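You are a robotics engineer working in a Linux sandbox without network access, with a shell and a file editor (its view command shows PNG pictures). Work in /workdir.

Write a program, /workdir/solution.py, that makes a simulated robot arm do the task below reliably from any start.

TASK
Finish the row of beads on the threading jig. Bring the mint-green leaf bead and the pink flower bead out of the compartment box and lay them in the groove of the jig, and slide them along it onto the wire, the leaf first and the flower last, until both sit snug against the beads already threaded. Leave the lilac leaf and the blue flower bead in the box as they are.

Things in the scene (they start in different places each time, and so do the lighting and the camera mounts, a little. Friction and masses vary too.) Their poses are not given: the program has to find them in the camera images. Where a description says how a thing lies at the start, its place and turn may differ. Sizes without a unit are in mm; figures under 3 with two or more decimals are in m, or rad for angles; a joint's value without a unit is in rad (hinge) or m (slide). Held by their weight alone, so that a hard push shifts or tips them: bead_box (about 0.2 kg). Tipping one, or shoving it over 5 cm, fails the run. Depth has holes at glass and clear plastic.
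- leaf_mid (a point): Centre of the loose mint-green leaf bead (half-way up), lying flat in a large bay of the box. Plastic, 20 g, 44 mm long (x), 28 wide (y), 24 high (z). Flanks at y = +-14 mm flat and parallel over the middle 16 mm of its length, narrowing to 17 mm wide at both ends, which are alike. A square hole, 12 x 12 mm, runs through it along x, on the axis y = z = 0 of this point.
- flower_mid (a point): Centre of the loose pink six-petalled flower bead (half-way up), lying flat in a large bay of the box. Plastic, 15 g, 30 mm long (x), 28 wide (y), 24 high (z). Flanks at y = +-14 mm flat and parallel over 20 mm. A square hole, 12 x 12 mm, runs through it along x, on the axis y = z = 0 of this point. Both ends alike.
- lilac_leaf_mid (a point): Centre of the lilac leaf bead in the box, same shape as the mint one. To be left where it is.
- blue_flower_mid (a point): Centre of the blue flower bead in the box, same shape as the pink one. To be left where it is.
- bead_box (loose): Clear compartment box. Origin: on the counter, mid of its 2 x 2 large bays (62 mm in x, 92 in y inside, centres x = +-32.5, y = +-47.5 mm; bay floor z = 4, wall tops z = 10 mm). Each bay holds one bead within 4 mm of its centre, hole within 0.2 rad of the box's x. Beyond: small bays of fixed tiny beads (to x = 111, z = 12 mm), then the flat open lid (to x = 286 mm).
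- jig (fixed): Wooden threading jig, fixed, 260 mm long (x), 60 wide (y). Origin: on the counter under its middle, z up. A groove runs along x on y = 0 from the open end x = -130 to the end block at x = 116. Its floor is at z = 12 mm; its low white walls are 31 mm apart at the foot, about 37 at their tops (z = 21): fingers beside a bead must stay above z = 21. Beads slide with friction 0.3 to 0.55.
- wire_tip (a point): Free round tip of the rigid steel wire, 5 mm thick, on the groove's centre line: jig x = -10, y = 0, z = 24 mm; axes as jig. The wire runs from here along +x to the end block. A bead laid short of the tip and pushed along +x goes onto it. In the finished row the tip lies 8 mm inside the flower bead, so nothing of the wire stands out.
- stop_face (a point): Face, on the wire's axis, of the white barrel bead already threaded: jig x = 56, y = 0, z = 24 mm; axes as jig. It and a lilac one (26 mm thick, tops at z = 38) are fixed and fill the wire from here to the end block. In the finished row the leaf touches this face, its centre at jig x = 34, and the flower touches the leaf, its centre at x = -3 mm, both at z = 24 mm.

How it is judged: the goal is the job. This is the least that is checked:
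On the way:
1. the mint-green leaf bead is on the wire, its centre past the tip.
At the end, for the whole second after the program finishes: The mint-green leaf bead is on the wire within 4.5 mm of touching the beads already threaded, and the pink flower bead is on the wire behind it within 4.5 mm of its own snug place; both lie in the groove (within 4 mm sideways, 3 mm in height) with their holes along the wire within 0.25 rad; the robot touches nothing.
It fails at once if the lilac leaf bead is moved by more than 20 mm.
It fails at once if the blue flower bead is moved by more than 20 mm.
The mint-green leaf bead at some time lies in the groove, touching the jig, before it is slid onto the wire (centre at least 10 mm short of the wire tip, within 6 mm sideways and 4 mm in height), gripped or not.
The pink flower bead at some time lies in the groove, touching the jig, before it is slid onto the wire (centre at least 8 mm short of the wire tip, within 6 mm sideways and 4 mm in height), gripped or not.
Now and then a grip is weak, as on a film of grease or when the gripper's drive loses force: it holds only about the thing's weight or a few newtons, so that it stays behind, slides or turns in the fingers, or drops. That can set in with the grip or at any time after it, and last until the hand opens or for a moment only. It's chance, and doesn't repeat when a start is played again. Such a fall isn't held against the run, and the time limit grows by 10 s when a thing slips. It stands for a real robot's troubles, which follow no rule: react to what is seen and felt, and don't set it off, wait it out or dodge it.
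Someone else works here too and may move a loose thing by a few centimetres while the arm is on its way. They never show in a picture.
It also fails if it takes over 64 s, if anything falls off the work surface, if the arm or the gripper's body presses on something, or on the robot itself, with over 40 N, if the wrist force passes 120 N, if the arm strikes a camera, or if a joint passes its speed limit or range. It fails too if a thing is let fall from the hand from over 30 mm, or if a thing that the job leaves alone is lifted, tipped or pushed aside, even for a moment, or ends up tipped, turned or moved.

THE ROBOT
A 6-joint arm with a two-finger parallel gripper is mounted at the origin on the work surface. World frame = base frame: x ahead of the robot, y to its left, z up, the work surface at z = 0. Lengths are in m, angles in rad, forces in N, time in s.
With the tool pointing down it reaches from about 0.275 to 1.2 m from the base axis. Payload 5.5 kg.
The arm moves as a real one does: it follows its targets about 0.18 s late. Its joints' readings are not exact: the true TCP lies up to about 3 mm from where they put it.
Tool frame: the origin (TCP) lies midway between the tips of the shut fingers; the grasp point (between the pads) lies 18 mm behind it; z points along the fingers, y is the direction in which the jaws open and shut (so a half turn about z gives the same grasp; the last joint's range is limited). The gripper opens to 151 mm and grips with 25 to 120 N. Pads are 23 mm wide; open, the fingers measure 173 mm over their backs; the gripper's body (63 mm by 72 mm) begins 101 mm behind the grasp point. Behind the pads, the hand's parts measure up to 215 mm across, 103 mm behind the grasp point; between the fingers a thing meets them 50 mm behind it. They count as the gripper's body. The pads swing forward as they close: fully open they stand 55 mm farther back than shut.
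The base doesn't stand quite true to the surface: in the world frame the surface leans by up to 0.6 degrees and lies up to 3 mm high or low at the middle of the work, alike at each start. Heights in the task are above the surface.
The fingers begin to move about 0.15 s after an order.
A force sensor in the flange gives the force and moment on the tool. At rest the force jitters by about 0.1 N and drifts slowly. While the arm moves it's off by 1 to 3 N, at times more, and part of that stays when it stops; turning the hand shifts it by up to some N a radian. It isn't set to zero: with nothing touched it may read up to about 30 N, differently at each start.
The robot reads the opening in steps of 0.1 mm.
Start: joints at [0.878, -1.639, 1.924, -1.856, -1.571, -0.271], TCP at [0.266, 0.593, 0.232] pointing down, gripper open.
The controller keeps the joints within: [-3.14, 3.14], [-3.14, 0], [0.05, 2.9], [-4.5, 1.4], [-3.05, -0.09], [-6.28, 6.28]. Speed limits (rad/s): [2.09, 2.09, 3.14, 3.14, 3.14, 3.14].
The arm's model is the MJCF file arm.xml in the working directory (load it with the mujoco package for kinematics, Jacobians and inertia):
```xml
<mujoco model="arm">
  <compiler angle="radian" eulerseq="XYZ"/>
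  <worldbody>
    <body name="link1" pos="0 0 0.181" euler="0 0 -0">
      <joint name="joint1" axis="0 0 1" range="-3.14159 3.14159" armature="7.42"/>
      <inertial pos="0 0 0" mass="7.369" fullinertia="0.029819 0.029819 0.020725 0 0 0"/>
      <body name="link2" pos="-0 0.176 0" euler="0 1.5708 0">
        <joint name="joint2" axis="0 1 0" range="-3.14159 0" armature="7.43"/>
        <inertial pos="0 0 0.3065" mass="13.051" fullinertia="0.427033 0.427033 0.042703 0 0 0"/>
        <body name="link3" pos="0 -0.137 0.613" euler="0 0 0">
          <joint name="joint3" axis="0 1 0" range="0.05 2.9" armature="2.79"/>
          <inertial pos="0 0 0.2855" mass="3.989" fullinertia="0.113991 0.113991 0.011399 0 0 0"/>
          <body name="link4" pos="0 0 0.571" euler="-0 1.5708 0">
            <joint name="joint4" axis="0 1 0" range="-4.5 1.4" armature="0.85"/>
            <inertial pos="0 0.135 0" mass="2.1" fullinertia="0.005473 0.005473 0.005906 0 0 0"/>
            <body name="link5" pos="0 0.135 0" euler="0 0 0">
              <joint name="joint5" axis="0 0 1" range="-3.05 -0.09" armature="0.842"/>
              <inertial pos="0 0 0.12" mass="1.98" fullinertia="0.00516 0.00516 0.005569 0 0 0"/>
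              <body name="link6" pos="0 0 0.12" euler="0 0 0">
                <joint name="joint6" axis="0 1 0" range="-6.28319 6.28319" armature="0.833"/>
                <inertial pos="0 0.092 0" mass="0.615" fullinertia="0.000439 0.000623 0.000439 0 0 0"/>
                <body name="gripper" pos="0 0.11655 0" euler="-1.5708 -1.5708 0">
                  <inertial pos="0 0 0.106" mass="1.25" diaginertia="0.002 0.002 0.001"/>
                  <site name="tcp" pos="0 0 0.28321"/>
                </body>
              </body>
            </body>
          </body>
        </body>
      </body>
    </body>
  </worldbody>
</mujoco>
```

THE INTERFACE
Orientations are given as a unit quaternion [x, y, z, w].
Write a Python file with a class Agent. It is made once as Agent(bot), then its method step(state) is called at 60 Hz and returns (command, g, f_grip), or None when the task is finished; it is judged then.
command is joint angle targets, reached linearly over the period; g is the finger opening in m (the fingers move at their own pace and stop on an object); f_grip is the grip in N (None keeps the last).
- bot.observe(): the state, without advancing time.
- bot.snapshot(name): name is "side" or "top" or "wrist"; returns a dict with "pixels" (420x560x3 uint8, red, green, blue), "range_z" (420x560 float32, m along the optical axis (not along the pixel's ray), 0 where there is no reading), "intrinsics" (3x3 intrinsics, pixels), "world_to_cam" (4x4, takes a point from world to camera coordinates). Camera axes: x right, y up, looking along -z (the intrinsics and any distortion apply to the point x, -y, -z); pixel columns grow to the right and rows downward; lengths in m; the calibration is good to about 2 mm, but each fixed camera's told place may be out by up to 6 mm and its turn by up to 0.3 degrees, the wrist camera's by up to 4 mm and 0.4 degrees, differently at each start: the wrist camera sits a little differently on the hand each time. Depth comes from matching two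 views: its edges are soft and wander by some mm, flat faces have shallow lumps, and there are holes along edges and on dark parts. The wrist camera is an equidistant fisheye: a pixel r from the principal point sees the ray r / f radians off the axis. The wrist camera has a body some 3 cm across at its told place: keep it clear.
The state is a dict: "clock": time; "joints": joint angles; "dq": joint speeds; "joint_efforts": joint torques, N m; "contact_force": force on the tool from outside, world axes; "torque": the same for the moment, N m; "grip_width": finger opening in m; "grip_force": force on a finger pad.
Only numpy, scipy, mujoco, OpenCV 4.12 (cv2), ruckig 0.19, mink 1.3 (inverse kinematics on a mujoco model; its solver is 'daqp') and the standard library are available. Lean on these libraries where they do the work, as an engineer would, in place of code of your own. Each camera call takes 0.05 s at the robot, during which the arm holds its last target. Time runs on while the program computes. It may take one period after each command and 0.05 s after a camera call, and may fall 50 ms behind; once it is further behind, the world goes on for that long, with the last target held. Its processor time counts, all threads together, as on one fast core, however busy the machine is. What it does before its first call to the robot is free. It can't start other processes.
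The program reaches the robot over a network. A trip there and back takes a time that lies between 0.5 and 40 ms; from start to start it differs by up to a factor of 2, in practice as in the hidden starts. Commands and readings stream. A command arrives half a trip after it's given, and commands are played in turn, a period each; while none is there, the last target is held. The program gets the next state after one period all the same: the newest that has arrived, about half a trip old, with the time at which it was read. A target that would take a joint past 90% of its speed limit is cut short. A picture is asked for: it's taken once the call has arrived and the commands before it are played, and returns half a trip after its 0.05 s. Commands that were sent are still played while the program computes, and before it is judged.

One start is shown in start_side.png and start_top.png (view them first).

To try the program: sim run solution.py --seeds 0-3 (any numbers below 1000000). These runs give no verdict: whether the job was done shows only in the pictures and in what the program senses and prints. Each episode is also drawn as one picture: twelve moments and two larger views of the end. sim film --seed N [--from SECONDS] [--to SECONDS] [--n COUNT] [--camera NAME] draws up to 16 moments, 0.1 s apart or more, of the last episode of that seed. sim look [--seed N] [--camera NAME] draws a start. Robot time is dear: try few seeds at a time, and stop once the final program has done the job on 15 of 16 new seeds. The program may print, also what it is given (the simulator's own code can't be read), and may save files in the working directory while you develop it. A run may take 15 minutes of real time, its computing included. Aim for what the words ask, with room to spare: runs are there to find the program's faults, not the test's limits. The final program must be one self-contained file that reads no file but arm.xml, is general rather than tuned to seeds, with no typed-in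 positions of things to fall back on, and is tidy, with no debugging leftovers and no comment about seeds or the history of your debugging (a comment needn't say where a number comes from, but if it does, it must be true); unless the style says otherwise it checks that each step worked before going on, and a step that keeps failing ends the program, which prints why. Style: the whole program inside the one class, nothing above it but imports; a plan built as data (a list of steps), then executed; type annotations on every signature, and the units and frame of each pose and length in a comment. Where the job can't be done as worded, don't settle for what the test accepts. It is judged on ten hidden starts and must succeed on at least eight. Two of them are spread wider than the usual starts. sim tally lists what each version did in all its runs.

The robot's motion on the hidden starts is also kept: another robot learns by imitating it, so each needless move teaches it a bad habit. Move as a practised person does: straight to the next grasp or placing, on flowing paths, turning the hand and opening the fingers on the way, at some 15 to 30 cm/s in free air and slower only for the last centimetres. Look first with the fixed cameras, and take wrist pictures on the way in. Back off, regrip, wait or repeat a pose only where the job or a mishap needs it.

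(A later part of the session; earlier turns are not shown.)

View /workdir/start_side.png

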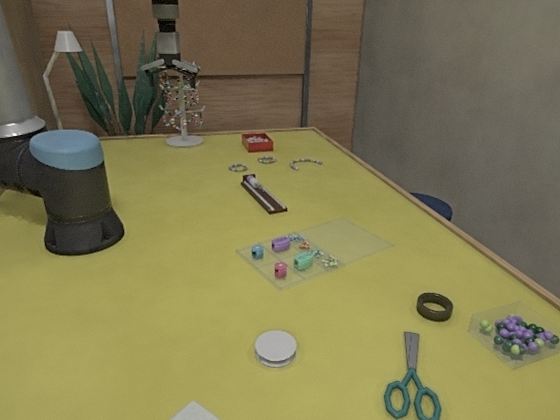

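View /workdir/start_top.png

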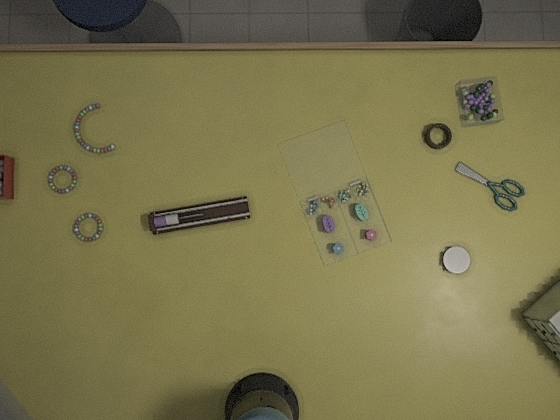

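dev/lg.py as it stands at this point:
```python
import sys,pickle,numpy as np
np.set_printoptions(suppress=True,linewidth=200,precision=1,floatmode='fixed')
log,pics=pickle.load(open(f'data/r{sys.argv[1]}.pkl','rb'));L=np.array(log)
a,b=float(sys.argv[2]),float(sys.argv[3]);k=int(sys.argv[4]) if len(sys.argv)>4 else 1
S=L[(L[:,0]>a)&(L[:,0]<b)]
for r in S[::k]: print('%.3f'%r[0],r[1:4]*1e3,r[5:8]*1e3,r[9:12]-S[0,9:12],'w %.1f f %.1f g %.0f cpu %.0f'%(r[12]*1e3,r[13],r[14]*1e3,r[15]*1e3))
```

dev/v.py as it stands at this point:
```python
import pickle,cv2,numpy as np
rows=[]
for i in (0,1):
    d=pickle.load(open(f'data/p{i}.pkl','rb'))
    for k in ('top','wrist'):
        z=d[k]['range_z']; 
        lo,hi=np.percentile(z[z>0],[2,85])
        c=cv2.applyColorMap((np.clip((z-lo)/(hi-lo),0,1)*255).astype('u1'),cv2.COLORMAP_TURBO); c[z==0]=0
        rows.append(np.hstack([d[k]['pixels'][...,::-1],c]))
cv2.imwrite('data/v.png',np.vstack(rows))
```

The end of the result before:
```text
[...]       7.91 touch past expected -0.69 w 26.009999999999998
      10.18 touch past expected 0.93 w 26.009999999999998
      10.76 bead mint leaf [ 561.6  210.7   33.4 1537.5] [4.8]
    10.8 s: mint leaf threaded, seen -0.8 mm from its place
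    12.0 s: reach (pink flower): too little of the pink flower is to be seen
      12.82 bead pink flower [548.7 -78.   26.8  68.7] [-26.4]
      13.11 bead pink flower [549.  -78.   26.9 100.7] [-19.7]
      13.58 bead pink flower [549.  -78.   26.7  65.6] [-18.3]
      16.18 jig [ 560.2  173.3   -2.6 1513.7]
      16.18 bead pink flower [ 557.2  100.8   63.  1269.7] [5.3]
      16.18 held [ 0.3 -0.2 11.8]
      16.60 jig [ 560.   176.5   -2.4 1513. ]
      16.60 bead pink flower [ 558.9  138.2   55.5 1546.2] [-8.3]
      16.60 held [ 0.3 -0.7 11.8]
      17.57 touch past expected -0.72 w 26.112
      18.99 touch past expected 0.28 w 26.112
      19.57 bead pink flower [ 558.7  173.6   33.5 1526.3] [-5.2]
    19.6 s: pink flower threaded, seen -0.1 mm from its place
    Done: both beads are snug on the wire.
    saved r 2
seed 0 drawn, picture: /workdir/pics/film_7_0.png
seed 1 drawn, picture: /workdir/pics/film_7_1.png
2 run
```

```bash
cd /workdir; python dev/lg.py 3 4.6 11.3 4; echo; python dev/lg.py 3 18.2 18.9; echo;  python dev/lg.py 2 7.3 10.4 2
cat > dev/pp.py <<'E'
import sys,pickle,numpy as np,cv2
log,pics=pickle.load(open(f'data/r{sys.argv[1]}.pkl','rb'))
I=[]
for p in pics[2:][int(sys.argv[2]):][:12]:
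    im=p['pixels'][...,::-1].copy();cv2.putText(im,'%.2f'%p['st']['clock'],(5,20),0,.7,(0,0,255),2);I.append(im)
while len(I)%3:I.append(0*I[0])
cv2.imwrite('data/v.png',np.vstack([np.hstack(I[k:k+3]) for k in range(0,len(I),3)]))
E
python dev/pp.py 2 0
```

View /workdir/data/v.png

```text
4.617 [ 441.6 -226.2   16.1] [ 441.5 -226.1   17.3] [0.0 0.0 0.0] w 50.0 f 0.0 g 18 cpu 0
4.683 [ 441.6 -226.2   16.1] [ 441.5 -226.1   16.7] [-0.1 -0.0  0.4] w 42.3 f 0.0 g 18 cpu 0
4.750 [ 441.6 -226.2   16.1] [ 441.5 -226.2   16.4] [0.3 0.0 0.5] w 31.7 f 0.0 g 18 cpu 0
4.817 [ 441.6 -226.2   16.1] [ 441.9 -226.5   16.6] [-1.3  1.9  6.9] w 26.1 f 30.7 g 18 cpu 1
4.883 [ 441.6 -226.2   16.4] [ 441.9 -226.5   16.6] [-1.6  2.1  9.5] w 26.1 f 30.9 g 18 cpu 0
4.950 [ 441.6 -226.2   18.5] [ 441.9 -226.6   16.6] [-0.9  1.8  7.7] w 26.1 f 30.7 g 18 cpu 1
5.017 [ 441.6 -226.2   23.8] [ 441.7 -226.3   16.7] [-0.1  0.3 -0.7] w 26.1 f 30.2 g 18 cpu 0
5.083 [ 441.6 -226.2   31.4] [ 441.5 -226.1   17.9] [ 0.3  0.3 -1.2] w 26.9 f 17.6 g 18 cpu 0
5.150 [ 441.6 -226.2   39.6] [ 441.4 -226.0   21.2] [-0.7 -0.1 -1.7] w 27.0 f 16.1 g 18 cpu 2
5.217 [ 441.6 -226.0   46.6] [ 441.4 -226.0   26.6] [ 0.9 -0.3 -0.3] w 27.0 f 15.8 g 18 cpu 1
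5.283 [ 442.1 -224.8   50.8] [ 441.5 -226.1   33.2] [ 0.9 -0.1 -0.9] w 27.0 f 15.8 g 18 cpu 2
5.350 [ 443.3 -221.5   52.1] [ 441.8 -226.0   39.8] [0.4 0.4 1.0] w 27.0 f 15.8 g 18 cpu 0
5.417 [ 445.3 -215.9   52.2] [ 442.2 -225.3   45.0] [-0.1 -0.2 -0.1] w 27.0 f 15.8 g 18 cpu 0
5.483 [ 448.2 -207.9   52.3] [ 443.0 -223.1   48.5] [ 0.1 -0.8  0.1] w 27.0 f 15.8 g 18 cpu 2
5.550 [ 451.8 -197.9   52.4] [ 444.5 -219.1   50.4] [0.1 0.2 1.2] w 27.0 f 15.8 g 18 cpu 0
5.617 [ 455.7 -187.0   52.6] [ 446.6 -213.0   51.4] [-0.6  0.2  0.3] w 27.0 f 15.8 g 18 cpu 1
5.683 [ 459.7 -175.9   52.7] [ 449.5 -205.0   51.9] [0.4 0.6 0.5] w 27.0 f 15.8 g 18 cpu 0
5.750 [ 463.7 -164.8   52.8] [ 452.9 -195.7   52.2] [0.4 0.8 0.3] w 27.0 f 15.8 g 18 cpu 0
5.817 [ 467.7 -153.8   52.9] [ 456.6 -185.5   52.5] [0.2 1.2 0.3] w 27.0 f 15.8 g 18 cpu 0
5.883 [ 471.7 -142.7   53.1] [ 460.4 -174.9   52.6] [0.1 1.1 0.9] w 27.0 f 15.8 g 18 cpu 0
5.950 [ 475.7 -131.6   53.2] [ 464.3 -164.1   52.8] [1.0 2.8 0.4] w 27.0 f 15.8 g 18 cpu 1
6.017 [ 479.7 -120.6   53.3] [ 468.3 -153.1   52.9] [-0.8  3.6  0.3] w 27.0 f 15.8 g 18 cpu 1
6.083 [ 483.7 -109.5   53.5] [ 472.3 -142.1   53.1] [-0.8  4.6 -0.9] w 27.0 f 15.8 g 18 cpu 0
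6.150 [487.6 -98.4  53.6] [ 476.2 -131.1   53.2] [-1.1  4.5  0.5] w 27.0 f 15.8 g 18 cpu 0
6.217 [491.6 -87.3  53.7] [ 480.2 -120.0   53.3] [-1.6  2.6  0.2] w 27.0 f 15.8 g 18 cpu 2
6.283 [495.6 -76.3  53.8] [ 484.2 -108.9   53.5] [-3.1  4.5 -0.1] w 27.0 f 15.8 g 18 cpu 0
6.350 [499.6 -65.2  54.0] [488.2 -97.9  53.6] [-2.6  4.6  0.6] w 27.0 f 15.8 g 18 cpu 0
6.417 [503.6 -54.1  54.1] [492.2 -86.8  53.7] [-4.2  5.5 -0.9] w 27.0 f 15.8 g 18 cpu 0
6.483 [507.6 -43.1  54.2] [496.2 -75.8  53.8] [-3.9  4.8 -0.0] w 27.0 f 15.8 g 18 cpu 2
6.550 [511.6 -32.0  54.4] [500.2 -64.7  53.9] [-4.9  4.7 -0.5] w 27.0 f 15.8 g 18 cpu 0
6.617 [515.6 -21.0  54.5] [504.2 -53.6  54.1] [-4.4  6.3 -0.0] w 27.0 f 15.8 g 18 cpu 1
6.683 [519.2 -10.8  54.6] [508.1 -42.6  54.2] [-3.1  5.5  0.2] w 27.0 f 15.8 g 18 cpu 0
6.750 [522.2  -2.5  54.7] [512.1 -31.7  54.4] [-4.9  5.7  0.2] w 27.0 f 15.8 g 18 cpu 0
6.883 [524.3   3.4  54.7] [519.0 -12.3  54.6] [-4.5  7.0  1.0] w 27.0 f 15.8 g 18 cpu 0
6.950 [525.4   6.6  53.9] [521.1  -6.0  54.7] [-6.6  5.8  0.4] w 27.0 f 15.8 g 18 cpu 2
7.017 [524.9   7.0  50.8] [522.8  -1.2  54.6] [-6.3  5.7 -0.1] w 27.0 f 15.8 g 18 cpu 2
7.083 [523.5   5.6  45.7] [524.0   2.4  54.0] [-5.9  6.3  0.5] w 27.0 f 15.8 g 18 cpu 1
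7.150 [521.8   3.8  40.4] [524.4   4.4  52.0] [-6.3  6.2  1.3] w 27.0 f 15.8 g 18 cpu 2
7.217 [520.6   2.4  36.4] [523.9   4.8  48.7] [-6.5  6.5  0.1] w 27.0 f 15.8 g 18 cpu 0
7.350 [520.1   1.9  34.7] [521.7   3.5  40.6] [-6.4  5.4 -0.2] w 27.0 f 15.8 g 18 cpu 0
7.417 [520.1   1.9  33.6] [520.9   2.8  38.0] [-7.3  5.3 -0.6] w 27.0 f 15.8 g 18 cpu 0
7.483 [520.1   2.0  30.8] [520.5   2.4  36.3] [-6.2  5.5 -0.4] w 27.0 f 15.8 g 18 cpu 2
7.550 [520.1   2.1  27.6] [520.4   2.1  34.7] [-6.2  5.9  0.4] w 27.0 f 15.8 g 18 cpu 1
7.617 [520.1   2.2  25.4] [520.3   2.0  32.6] [-6.3  5.8  0.0] w 27.0 f 15.8 g 18 cpu 0
7.683 [520.1   2.2  24.7] [520.2   2.1  30.1] [-7.0  5.7 -0.0] w 27.0 f 15.8 g 18 cpu 2
7.750 [520.1   2.2  24.3] [520.1   2.1  27.9] [-6.7  5.9 -0.6] w 27.0 f 15.8 g 18 cpu 0
7.817 [520.1   2.2  23.9] [520.1   2.2  26.3] [-6.4  5.9 -0.3] w 27.0 f 15.8 g 18 cpu 0
7.883 [520.1   2.2  23.5] [520.1   2.2  25.3] [-6.5  5.4  0.3] w 27.0 f 15.8 g 18 cpu 0
7.950 [520.1   2.2  23.1] [520.1   2.2  24.6] [-6.4  5.7 -0.1] w 27.0 f 15.8 g 18 cpu 0
8.017 [520.1   2.2  22.7] [520.1   2.2  24.0] [-6.6  5.3  0.3] w 27.0 f 15.8 g 18 cpu 0
8.083 [520.1   2.2  22.3] [520.1   2.2  23.6] [-6.2  5.8  0.1] w 27.0 f 15.8 g 18 cpu 2
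8.150 [520.1   2.2  21.9] [520.1   2.2  23.1] [-6.6  5.8  0.7] w 27.0 f 15.8 g 18 cpu 0
8.217 [520.1   2.2  21.5] [520.2   2.2  22.8] [-6.7  5.8  2.4] w 27.0 f 15.8 g 18 cpu 0
8.283 [520.1   2.2  21.1] [520.3   2.1  22.4] [-7.0  5.6  2.2] w 27.0 f 15.8 g 18 cpu 0
8.350 [520.1   2.2  20.7] [520.3   2.1  22.0] [-7.2  5.1  2.8] w 27.0 f 15.8 g 18 cpu 0
8.417 [520.1   2.2  20.3] [520.3   2.1  21.6] [-7.2  5.5  2.4] w 27.0 f 15.8 g 18 cpu 0
8.483 [520.1   2.2  19.9] [520.3   2.1  21.2] [-7.0  5.3  2.5] w 27.1 f 15.8 g 18 cpu 0
8.550 [520.1   2.2  19.5] [520.3   2.1  20.8] [-7.2  5.5  2.1] w 27.1 f 15.8 g 18 cpu 1
8.617 [520.1   2.2  19.1] [520.3   2.1  20.4] [-7.2  4.9  2.1] w 27.1 f 15.8 g 18 cpu 1
8.683 [520.1   2.2  19.0] [520.2   2.1  20.0] [-7.3  5.4  2.0] w 27.1 f 15.8 g 18 cpu 0
8.750 [520.1   2.5  19.0] [520.2   2.1  19.6] [-7.0  5.5  1.9] w 27.1 f 15.8 g 18 cpu 1
8.817 [519.8   4.4  18.9] [520.2   2.1  19.4] [-7.3  5.3  1.6] w 27.1 f 15.8 g 18 cpu 1
8.883 [519.3   8.1  18.9] [520.2   2.5  19.2] [-6.7  4.8  1.8] w 27.1 f 15.8 g 18 cpu 0
8.950 [518.8  12.1  18.9] [520.1   3.7  19.2] [-7.5  4.2  2.0] w 27.1 f 15.8 g 18 cpu 1
9.017 [518.3  16.0  18.9] [519.8   6.1  19.1] [-7.2  4.3  2.0] w 27.1 f 15.8 g 18 cpu 0
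9.083 [517.7  20.0  18.9] [519.4   9.2  19.1] [-7.6  4.2  2.1] w 27.1 f 15.8 g 18 cpu 0
9.150 [517.2  24.0  18.9] [518.9  12.7  19.1] [-6.3  5.0  2.0] w 27.1 f 15.8 g 18 cpu 0
9.217 [516.6  27.9  18.9] [518.4  16.4  19.1] [-7.0  4.2  1.7] w 27.1 f 15.8 g 18 cpu 0
9.283 [516.1  31.9  18.9] [517.9  20.3  19.1] [-6.5  4.8  2.2] w 27.1 f 15.8 g 18 cpu 2
9.350 [515.6  35.9  18.9] [517.3  24.2  19.1] [-5.8  5.0  1.3] w 27.1 f 15.8 g 18 cpu 1
9.417 [515.0  39.8  18.9] [516.8  28.1  19.0] [-6.8  4.5  1.5] w 27.1 f 15.7 g 18 cpu 2
9.483 [514.5  43.8  18.9] [516.3  32.1  19.0] [-6.2  4.6  1.4] w 27.1 f 15.7 g 18 cpu 0
9.550 [513.9  47.8  18.9] [515.7  36.0  19.0] [-6.7  4.9  1.4] w 27.1 f 15.7 g 18 cpu 1
9.617 [513.4  51.7  18.9] [515.2  40.0  19.0] [-6.1  4.7  1.7] w 27.1 f 15.7 g 18 cpu 0
9.683 [512.9  55.7  18.8] [514.6  44.0  19.0] [-6.4  4.3  1.5] w 27.1 f 15.7 g 18 cpu 0
9.750 [512.3  59.6  18.8] [514.1  47.9  19.0] [-6.8  4.3  1.3] w 27.1 f 15.7 g 18 cpu 0
9.817 [511.8  63.6  18.8] [513.5  51.9  19.0] [-6.2  5.1  1.4] w 27.1 f 15.7 g 18 cpu 2
9.883 [511.2  67.6  18.8] [513.0  55.9  19.0] [-7.0  4.5  1.2] w 27.1 f 15.7 g 18 cpu 1
9.950 [510.7  71.5  18.8] [512.5  59.8  18.9] [-6.8  4.9  1.3] w 27.1 f 15.7 g 18 cpu 0
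10.017 [510.3  74.3  18.8] [511.9  63.8  18.9] [-7.6  5.3  0.6] w 27.1 f 15.7 g 18 cpu 0
10.083 [510.2  75.5  18.8] [511.4  67.6  18.9] [-6.5  6.2  1.1] w 27.1 f 15.7 g 18 cpu 2
10.150 [510.1  75.9  18.8] [510.9  70.8  18.9] [-6.2  6.1  1.1] w 27.1 f 15.7 g 18 cpu 2
10.217 [510.1  76.3  18.8] [510.6  73.0  18.9] [-7.0  5.1  0.9] w 27.1 f 15.7 g 18 cpu 2
10.283 [510.0  76.7  18.8] [510.4  74.4  18.9] [-6.3  4.9  0.8] w 27.1 f 15.7 g 18 cpu 1
10.350 [509.9  77.1  18.8] [510.3  75.4  18.9] [-6.5  4.6  0.9] w 27.1 f 15.7 g 18 cpu 2
10.417 [509.9  77.5  18.8] [510.2  76.0  18.9] [-6.7  5.1  1.3] w 27.1 f 15.7 g 18 cpu 0
10.483 [509.8  77.9  18.8] [510.1  76.6  18.9] [-6.2  5.4  0.9] w 27.1 f 15.7 g 18 cpu 0
10.550 [509.8  78.3  18.8] [510.1  77.0  18.9] [-6.5  5.4  1.0] w 27.1 f 15.7 g 18 cpu 0
10.617 [509.7  78.7  18.8] [510.0  77.4  18.9] [-6.5  5.2  1.1] w 27.1 f 15.7 g 18 cpu 0
10.683 [509.7  79.1  18.8] [509.9  77.9  18.9] [-6.1  5.1  1.1] w 27.1 f 15.7 g 18 cpu 0
10.750 [509.6  79.5  18.8] [509.9  78.3  18.9] [-6.8  5.2  1.1] w 27.1 f 15.6 g 18 cpu 0
10.817 [509.6  79.9  18.8] [509.8  78.7  18.9] [-6.6  5.0  1.0] w 27.1 f 15.6 g 18 cpu 0
10.883 [509.5  80.3  18.8] [509.8  79.0  18.9] [-6.5  4.0  1.1] w 27.1 f 15.6 g 18 cpu 0
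10.950 [509.5  80.7  18.8] [509.7  79.4  18.9] [-6.3  4.0  0.4] w 27.1 f 15.6 g 18 cpu 0
11.017 [509.4  81.1  18.8] [509.7  79.8  18.9] [-6.2  3.9  0.1] w 27.1 f 15.6 g 18 cpu 2
11.083 [509.4  81.4  18.8] [509.6  80.1  18.9] [-6.3  3.6 -0.2] w 27.1 f 15.6 g 18 cpu 0
11.150 [509.4  81.4  18.8] [509.6  80.5  18.9] [-6.6  3.9 -0.2] w 27.1 f 15.6 g 50 cpu 2
11.217 [509.4  81.4  18.8] [509.5  80.9  18.9] [-6.9  4.1 -0.7] w 27.1 f 15.6 g 50 cpu 1
11.283 [509.4  81.4  18.8] [509.5  81.1  18.9] [-6.7  3.6 -0.3] w 27.1 f 15.6 g 50 cpu 0

18.242 [518.4   9.3  35.1] [518.8   8.8  41.2] [0.0 0.0 0.0] w 26.1 f 30.2 g 18 cpu 0
18.258 [518.4   9.3  34.9] [518.7   8.9  40.4] [0.6 0.4 0.4] w 26.1 f 30.2 g 18 cpu 1
18.275 [518.4   9.3  34.7] [518.6   9.0  39.7] [1.0 0.5 0.3] w 26.1 f 30.2 g 18 cpu 0
18.292 [518.4   9.3  34.4] [518.5   9.1  39.0] [1.7 0.5 0.6] w 26.1 f 30.2 g 18 cpu 0
18.308 [518.4   9.4  34.0] [518.5   9.1  38.5] [1.1 0.0 0.8] w 26.1 f 30.2 g 18 cpu 0
18.325 [518.4   9.4  33.4] [518.5   9.2  38.0] [ 1.3 -0.0  0.9] w 26.1 f 30.2 g 18 cpu 2
18.342 [518.3   9.5  32.8] [518.4   9.2  37.5] [ 1.1 -0.2  0.7] w 26.1 f 30.2 g 18 cpu 1
18.358 [518.3   9.5  32.0] [518.4   9.2  37.1] [0.9 0.2 1.2] w 26.1 f 30.2 g 18 cpu 0
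18.375 [518.3   9.6  31.2] [518.4   9.2  36.7] [1.0 0.5 1.4] w 26.1 f 30.2 g 18 cpu 2
18.392 [518.3   9.6  30.3] [518.4   9.3  36.3] [1.1 0.1 1.5] w 26.1 f 30.2 g 18 cpu 0
18.408 [518.2   9.7  29.5] [518.4   9.3  36.0] [1.0 0.2 1.4] w 26.1 f 30.2 g 18 cpu 2
18.425 [518.2   9.7  28.7] [518.4   9.3  35.6] [0.7 0.4 1.8] w 26.1 f 30.2 g 18 cpu 0
18.442 [518.2   9.8  27.9] [518.4   9.3  35.1] [0.9 0.4 1.7] w 26.1 f 30.2 g 18 cpu 2
18.458 [518.2   9.8  27.2] [518.4   9.3  34.6] [1.1 0.3 1.7] w 26.1 f 30.2 g 18 cpu 0
18.475 [518.1   9.8  26.6] [518.4   9.4  34.1] [1.5 0.5 1.5] w 26.1 f 30.2 g 18 cpu 2
18.492 [518.1   9.9  26.1] [518.4   9.4  33.6] [1.3 0.6 1.7] w 26.1 f 30.2 g 18 cpu 1
18.508 [518.1   9.9  25.7] [518.4   9.4  33.0] [1.0 0.6 1.6] w 26.1 f 30.2 g 18 cpu 0
18.525 [518.1   9.9  25.4] [518.4   9.5  32.4] [1.1 0.3 1.9] w 26.1 f 30.2 g 18 cpu 2
18.542 [518.1   9.9  25.2] [518.4   9.5  31.7] [1.0 0.8 1.8] w 26.1 f 30.2 g 18 cpu 2
18.558 [518.1   9.9  25.1] [518.3   9.6  31.1] [0.3 0.6 1.6] w 26.1 f 30.2 g 18 cpu 2
18.575 [518.1   9.9  25.0] [518.3   9.6  30.5] [1.0 0.7 1.6] w 26.1 f 30.2 g 18 cpu 1
18.592 [518.1   9.9  24.9] [518.3   9.6  29.8] [0.8 0.9 1.3] w 26.1 f 30.2 g 18 cpu 2
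18.608 [518.1   9.9  24.8] [518.2   9.7  29.3] [0.6 0.7 0.5] w 26.1 f 30.2 g 18 cpu 1
18.625 [518.1   9.9  24.7] [518.2   9.7  28.7] [ 0.5  1.3 -0.2] w 26.1 f 30.2 g 18 cpu 0
18.642 [518.2   9.7  28.6] [518.2   9.7  28.2] [-0.7  1.2  7.2] w 26.1 f 31.2 g 18 cpu 0
18.658 [518.2   9.7  28.6] [518.2   9.7  27.8] [-3.1  1.6 18.2] w 26.1 f 32.3 g 18 cpu 1
18.675 [518.2   9.7  28.6] [518.5   9.7  27.6] [1.9 0.6 4.1] w 26.1 f 30.3 g 18 cpu 0
18.692 [518.2   9.7  28.6] [518.6   9.6  27.4] [4.4 1.0 0.1] w 26.1 f 30.4 g 18 cpu 1
18.708 [518.2   9.7  28.6] [518.6   9.7  27.2] [ 5.7  1.2 -0.8] w 26.1 f 30.2 g 18 cpu 0
18.725 [518.2   9.7  28.6] [518.6   9.7  27.1] [ 5.3  1.3 -0.6] w 26.1 f 30.2 g 18 cpu 2
18.742 [518.2   9.7  28.6] [518.6   9.8  27.2] [ 4.9  1.2 -0.1] w 26.1 f 30.2 g 50 cpu 0
18.758 [518.2   9.7  28.6] [518.6   9.8  27.3] [ 4.6  1.4 -0.0] w 26.1 f 30.2 g 50 cpu 0
18.775 [518.2   9.7  28.6] [518.6   9.8  27.4] [4.4 1.3 0.0] w 26.1 f 30.2 g 50 cpu 0
18.792 [518.2   9.7  28.6] [518.6   9.8  27.5] [4.3 1.2 0.3] w 26.1 f 30.3 g 50 cpu 2
18.808 [518.2   9.7  28.6] [518.6   9.8  27.7] [4.1 1.4 0.6] w 26.1 f 30.3 g 50 cpu 0
18.825 [518.2   9.7  28.6] [518.6   9.8  27.8] [3.6 1.2 0.3] w 26.1 f 30.3 g 50 cpu 0
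18.842 [518.2   9.7  28.6] [518.6   9.7  28.0] [3.1 1.2 0.0] w 26.1 f 30.3 g 50 cpu 0
18.858 [518.2   9.7  28.6] [518.5   9.7  28.1] [3.2 1.2 0.6] w 26.1 f 30.3 g 50 cpu 0
18.875 [518.2   9.7  28.6] [518.5   9.7  28.2] [2.9 0.8 0.4] w 26.1 f 30.3 g 50 cpu 0
18.892 [518.2   9.7  28.6] [518.5   9.7  28.2] [1.5 0.4 2.0] w 26.1 f 30.5 g 50 cpu 1

7.308 [557.7 133.2  24.1] [557.8 130.9  30.4] [0.0 0.0 0.0] w 26.0 f 30.6 g 18 cpu 0
7.342 [557.7 133.3  23.8] [557.7 131.3  29.2] [ 0.2  0.3 -0.4] w 26.0 f 30.6 g 18 cpu 0
7.375 [557.7 133.3  23.6] [557.7 131.7  28.0] [ 0.3 -0.1 -0.5] w 26.0 f 30.6 g 18 cpu 0
7.408 [557.7 133.3  23.4] [557.7 132.1  27.0] [ 0.2 -0.2 -0.5] w 26.0 f 30.6 g 18 cpu 2
7.442 [557.7 133.3  23.2] [557.6 132.4  26.1] [-0.2  0.3 -0.8] w 26.0 f 30.6 g 18 cpu 0
7.475 [557.7 133.3  23.0] [557.6 132.6  25.4] [ 0.1  0.3 -0.6] w 26.0 f 30.6 g 18 cpu 0
7.508 [557.7 133.3  22.8] [557.6 132.8  24.9] [-0.1  0.1 -0.5] w 26.0 f 30.6 g 18 cpu 1
7.542 [557.7 133.3  22.6] [557.6 132.9  24.4] [-0.1  0.3 -0.7] w 26.0 f 30.6 g 18 cpu 0
7.575 [557.7 133.3  22.4] [557.6 133.0  24.0] [ 0.2  0.2 -0.4] w 26.0 f 30.6 g 18 cpu 1
7.608 [557.7 133.3  22.2] [557.6 133.1  23.7] [ 0.2  0.5 -0.8] w 26.0 f 30.6 g 18 cpu 0
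7.642 [557.7 133.3  22.0] [557.6 133.1  23.4] [ 0.5  0.0 -0.6] w 26.0 f 30.6 g 18 cpu 1
7.675 [557.7 133.3  21.8] [557.6 133.2  23.1] [ 0.7 -0.0 -0.6] w 26.0 f 30.6 g 18 cpu 0
7.708 [557.7 133.3  21.6] [557.6 133.2  22.9] [ 0.8  0.4 -0.4] w 26.0 f 30.6 g 18 cpu 0
7.742 [557.7 133.3  21.4] [557.6 133.2  22.6] [0.8 0.0 0.0] w 26.0 f 30.6 g 18 cpu 0
7.775 [557.7 133.3  21.2] [557.7 133.2  22.4] [ 0.9  0.2 -0.2] w 26.0 f 30.6 g 18 cpu 0
7.808 [557.7 133.2  22.6] [557.7 133.2  22.2] [-0.4  0.3  4.8] w 26.0 f 31.2 g 18 cpu 2
7.842 [557.7 133.2  22.6] [557.8 133.2  22.1] [-2.3  0.6  9.4] w 26.1 f 31.6 g 18 cpu 0
7.875 [557.7 133.2  22.6] [557.9 133.2  22.1] [-1.4  0.3  8.3] w 26.1 f 31.6 g 18 cpu 0
7.908 [557.7 133.2  22.6] [557.9 133.2  22.2] [-0.0  0.1  3.8] w 26.0 f 31.0 g 18 cpu 0
7.942 [557.7 133.4  22.6] [557.9 133.2  22.3] [ 1.4 -0.1  0.7] w 26.0 f 30.7 g 18 cpu 0
7.975 [557.7 133.8  22.6] [557.8 133.2  22.3] [ 1.1 -0.1 -0.3] w 26.0 f 30.6 g 18 cpu 2
8.008 [557.8 134.8  22.6] [557.7 133.2  22.3] [ 0.8 -0.0 -0.3] w 26.0 f 30.6 g 18 cpu 1
8.042 [557.8 136.4  22.6] [557.7 133.3  22.4] [ 0.8 -0.5 -0.2] w 26.0 f 30.6 g 18 cpu 2
8.075 [557.9 138.2  22.6] [557.7 133.5  22.4] [ 0.8 -0.1 -0.1] w 26.0 f 30.6 g 18 cpu 1
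8.108 [558.1 140.2  22.6] [557.7 133.8  22.5] [ 0.9 -0.5 -0.2] w 26.0 f 30.6 g 18 cpu 0
8.142 [558.2 142.2  22.6] [557.7 134.5  22.5] [ 1.0 -0.2 -0.0] w 26.0 f 30.6 g 18 cpu 1
8.175 [558.3 144.2  22.6] [557.8 135.4  22.5] [ 0.9 -0.2 -0.1] w 26.0 f 30.6 g 18 cpu 0
8.208 [558.4 146.2  22.6] [557.9 136.6  22.6] [ 0.6  0.3 -1.0] w 26.0 f 30.6 g 18 cpu 0
8.242 [558.5 148.2  22.6] [557.9 138.0  22.6] [ 0.1  0.2 -0.9] w 26.0 f 30.6 g 18 cpu 0
8.275 [558.6 150.2  22.6] [558.0 139.5  22.6] [-0.2 -0.4 -0.7] w 26.0 f 30.6 g 18 cpu 2
8.308 [558.7 152.2  22.6] [558.1 141.2  22.6] [ 0.1 -0.1 -0.5] w 26.0 f 30.6 g 18 cpu 0
8.342 [558.8 154.2  22.6] [558.2 143.0  22.6] [ 0.9 -0.8 -0.9] w 26.0 f 30.6 g 18 cpu 0
8.375 [559.0 156.2  22.6] [558.3 144.8  22.6] [ 0.2 -0.3  0.0] w 26.0 f 30.6 g 18 cpu 1
8.408 [559.1 158.2  22.6] [558.4 146.7  22.6] [ 0.7  0.3 -0.7] w 26.0 f 30.6 g 18 cpu 2
8.442 [559.2 160.2  22.6] [558.5 148.6  22.6] [ 0.2  0.2 -1.3] w 26.0 f 30.6 g 18 cpu 2
8.475 [559.3 162.2  22.6] [558.7 150.6  22.6] [ 0.7  0.1 -1.1] w 26.0 f 30.6 g 18 cpu 1
8.508 [559.4 164.2  22.6] [558.8 152.5  22.6] [ 0.5 -0.1 -0.6] w 26.0 f 30.6 g 18 cpu 2
8.542 [559.5 166.2  22.6] [558.9 154.5  22.6] [ 0.3  0.3 -1.1] w 26.0 f 30.6 g 18 cpu 0
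8.575 [559.6 168.2  22.6] [559.0 156.5  22.6] [ 0.6 -0.3 -1.2] w 26.0 f 30.6 g 18 cpu 0
8.608 [559.7 170.2  22.6] [559.1 158.5  22.6] [ 0.3  0.7 -1.0] w 26.0 f 30.6 g 18 cpu 0
8.642 [559.9 172.2  22.6] [559.2 160.4  22.6] [-0.0 -0.0 -0.8] w 26.0 f 30.6 g 18 cpu 0
8.675 [560.0 174.2  22.6] [559.3 162.4  22.6] [ 0.2 -0.4 -1.1] w 26.0 f 30.6 g 18 cpu 0
8.708 [560.1 176.2  22.6] [559.4 164.4  22.6] [ 0.5 -0.3 -0.9] w 26.0 f 30.6 g 18 cpu 0
8.742 [560.2 178.2  22.6] [559.5 166.4  22.6] [ 0.8 -0.1 -1.0] w 26.0 f 30.6 g 18 cpu 0
8.775 [560.3 180.2  22.6] [559.7 168.4  22.6] [ 0.6  0.3 -1.2] w 26.0 f 30.6 g 18 cpu 1
8.808 [560.4 182.2  22.6] [559.8 170.4  22.6] [ 0.7  0.1 -0.5] w 26.0 f 30.6 g 18 cpu 0
8.842 [560.5 184.2  22.6] [559.9 172.4  22.6] [ 0.6 -0.5 -0.2] w 26.0 f 30.6 g 18 cpu 2
8.875 [560.6 186.2  22.6] [560.0 174.4  22.6] [ 0.2 -0.2 -0.5] w 26.0 f 30.6 g 18 cpu 0
8.908 [560.8 188.2  22.6] [560.1 176.4  22.6] [-0.2 -0.4 -1.2] w 26.0 f 30.6 g 18 cpu 0
8.942 [560.9 190.1  22.6] [560.2 178.4  22.6] [ 0.0 -0.1 -1.4] w 26.0 f 30.6 g 18 cpu 2
8.975 [561.0 192.1  22.6] [560.3 180.4  22.6] [-0.1  0.2 -1.3] w 26.0 f 30.6 g 18 cpu 0
9.008 [561.1 194.1  22.6] [560.4 182.4  22.6] [ 0.6 -0.1 -1.5] w 26.0 f 30.6 g 18 cpu 0
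9.042 [561.2 196.1  22.6] [560.6 184.4  22.6] [ 0.8 -0.2 -1.4] w 26.0 f 30.6 g 18 cpu 2
9.075 [561.3 198.1  22.6] [560.7 186.4  22.6] [ 0.5 -0.6 -1.0] w 26.0 f 30.6 g 18 cpu 0
9.108 [561.4 200.1  22.6] [560.8 188.4  22.6] [ 0.3 -0.8 -0.7] w 26.0 f 30.6 g 18 cpu 2
9.142 [561.5 202.1  22.7] [560.9 190.4  22.6] [ 0.6  0.0 -0.2] w 26.0 f 30.6 g 18 cpu 0
9.175 [561.6 203.9  22.7] [561.0 192.4  22.6] [ 0.9 -0.1 -0.7] w 26.0 f 30.6 g 18 cpu 0
9.208 [561.7 205.4  22.7] [561.1 194.4  22.6] [ 0.5  0.1 -0.0] w 26.0 f 30.6 g 18 cpu 0
9.242 [561.8 206.4  22.7] [561.2 196.3  22.6] [ 0.8  0.5 -0.7] w 26.0 f 30.6 g 18 cpu 1
9.275 [561.8 207.0  22.7] [561.3 198.3  22.6] [ 0.2  0.8 -1.4] w 26.0 f 30.6 g 18 cpu 0
9.308 [561.8 207.2  22.7] [561.4 200.1  22.6] [ 0.5  1.0 -1.0] w 26.0 f 30.6 g 18 cpu 0
9.342 [561.8 207.4  22.7] [561.5 201.7  22.6] [ 0.2  0.3 -0.6] w 26.0 f 30.6 g 18 cpu 0
9.375 [561.8 207.6  22.7] [561.6 203.1  22.6] [ 0.1 -0.4 -0.8] w 26.0 f 30.6 g 18 cpu 1
9.408 [561.9 207.8  22.7] [561.7 204.2  22.6] [ 0.4  0.7 -1.1] w 26.0 f 30.6 g 18 cpu 1
9.442 [561.9 208.0  22.7] [561.7 205.1  22.6] [ 0.3  0.1 -0.7] w 26.0 f 30.6 g 18 cpu 1
9.475 [561.9 208.2  22.7] [561.7 205.8  22.6] [ 0.7 -0.1 -0.8] w 26.0 f 30.6 g 18 cpu 1
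9.508 [561.9 208.4  22.7] [561.8 206.4  22.6] [ 0.6 -0.0 -0.8] w 26.0 f 30.6 g 18 cpu 2
9.542 [561.9 208.6  22.7] [561.8 206.8  22.6] [ 0.7  0.4 -0.8] w 26.0 f 30.6 g 18 cpu 0
9.575 [561.9 208.8  22.7] [561.8 207.2  22.6] [ 0.7  0.4 -0.3] w 26.0 f 30.6 g 18 cpu 0
9.608 [561.9 209.0  22.7] [561.8 207.6  22.6] [ 0.5  0.4 -0.5] w 26.0 f 30.6 g 18 cpu 0
9.642 [561.9 209.2  22.7] [561.8 207.9  22.6] [ 0.7  0.0 -0.6] w 26.0 f 30.6 g 18 cpu 0
9.675 [561.9 209.4  22.7] [561.9 208.1  22.6] [ 1.0  0.4 -0.6] w 26.0 f 30.6 g 18 cpu 0
9.708 [562.0 209.6  22.7] [561.9 208.4  22.6] [ 0.8  0.4 -0.4] w 26.0 f 30.6 g 18 cpu 3
9.742 [562.0 209.8  22.7] [561.9 208.6  22.6] [0.7 0.2 0.1] w 26.0 f 30.6 g 18 cpu 0
9.775 [562.0 210.0  22.7] [561.9 208.8  22.6] [ 0.1  0.2 -0.2] w 26.0 f 30.6 g 18 cpu 1
9.808 [562.0 210.2  22.7] [561.9 209.0  22.6] [ 0.3 -0.0 -0.2] w 26.0 f 30.6 g 18 cpu 0
9.842 [562.0 210.4  22.7] [561.9 209.2  22.6] [ 0.2  0.1 -0.3] w 26.0 f 30.6 g 18 cpu 1
9.875 [562.0 210.6  22.7] [561.9 209.5  22.6] [ 0.2  0.2 -0.5] w 26.0 f 30.6 g 18 cpu 0
9.908 [562.0 210.8  22.7] [561.9 209.7  22.6] [-0.0 -0.0 -0.6] w 26.0 f 30.6 g 18 cpu 0
9.942 [562.0 211.0  22.7] [561.9 209.9  22.6] [-0.1  0.1 -0.8] w 26.0 f 30.6 g 18 cpu 2
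9.975 [562.1 211.2  22.7] [562.0 210.1  22.6] [ 0.1  0.1 -1.0] w 26.0 f 30.6 g 18 cpu 1
10.008 [562.1 211.4  22.7] [562.0 210.3  22.6] [ 0.2 -0.1 -0.9] w 26.0 f 30.6 g 18 cpu 0
10.042 [562.1 211.6  22.7] [562.0 210.4  22.6] [-0.1 -3.2 -0.1] w 26.0 f 30.6 g 18 cpu 1
10.075 [562.0 210.1  22.6] [562.0 210.5  22.6] [-0.3 -4.7  0.4] w 26.0 f 30.7 g 18 cpu 0
10.108 [562.0 210.1  22.6] [562.0 210.5  22.6] [-0.9 -6.3  0.9] w 26.0 f 30.7 g 18 cpu 0
10.142 [562.0 210.1  22.6] [562.0 210.5  22.6] [-0.5 -6.1  0.6] w 26.0 f 30.7 g 18 cpu 1
10.175 [562.0 210.1  22.6] [562.0 210.4  22.6] [-0.2 -4.3  0.3] w 26.0 f 30.7 g 50 cpu 2
10.208 [562.0 210.1  22.6] [562.0 210.3  22.6] [ 0.2 -2.9 -0.3] w 26.0 f 30.6 g 50 cpu 0
10.242 [562.0 210.1  22.6] [562.0 210.3  22.6] [ 0.6 -1.7 -0.7] w 26.0 f 30.5 g 50 cpu 0
10.275 [562.0 210.1  22.6] [562.0 210.3  22.6] [ 0.5 -0.9 -1.1] w 26.0 f 30.5 g 50 cpu 0
10.308 [562.0 210.1  22.6] [562.0 210.3  22.6] [ 0.3 -0.1 -0.8] w 26.0 f 30.5 g 50 cpu 3
10.342 [562.0 210.1  22.6] [562.0 210.2  22.6] [ 0.6 -0.1 -0.8] w 26.7 f 22.2 g 50 cpu 0
10.375 [562.0 210.1  22.6] [562.0 210.2  22.6] [ 0.4 -0.0 -0.5] w 31.1 f 0.0 g 50 cpu 0
```

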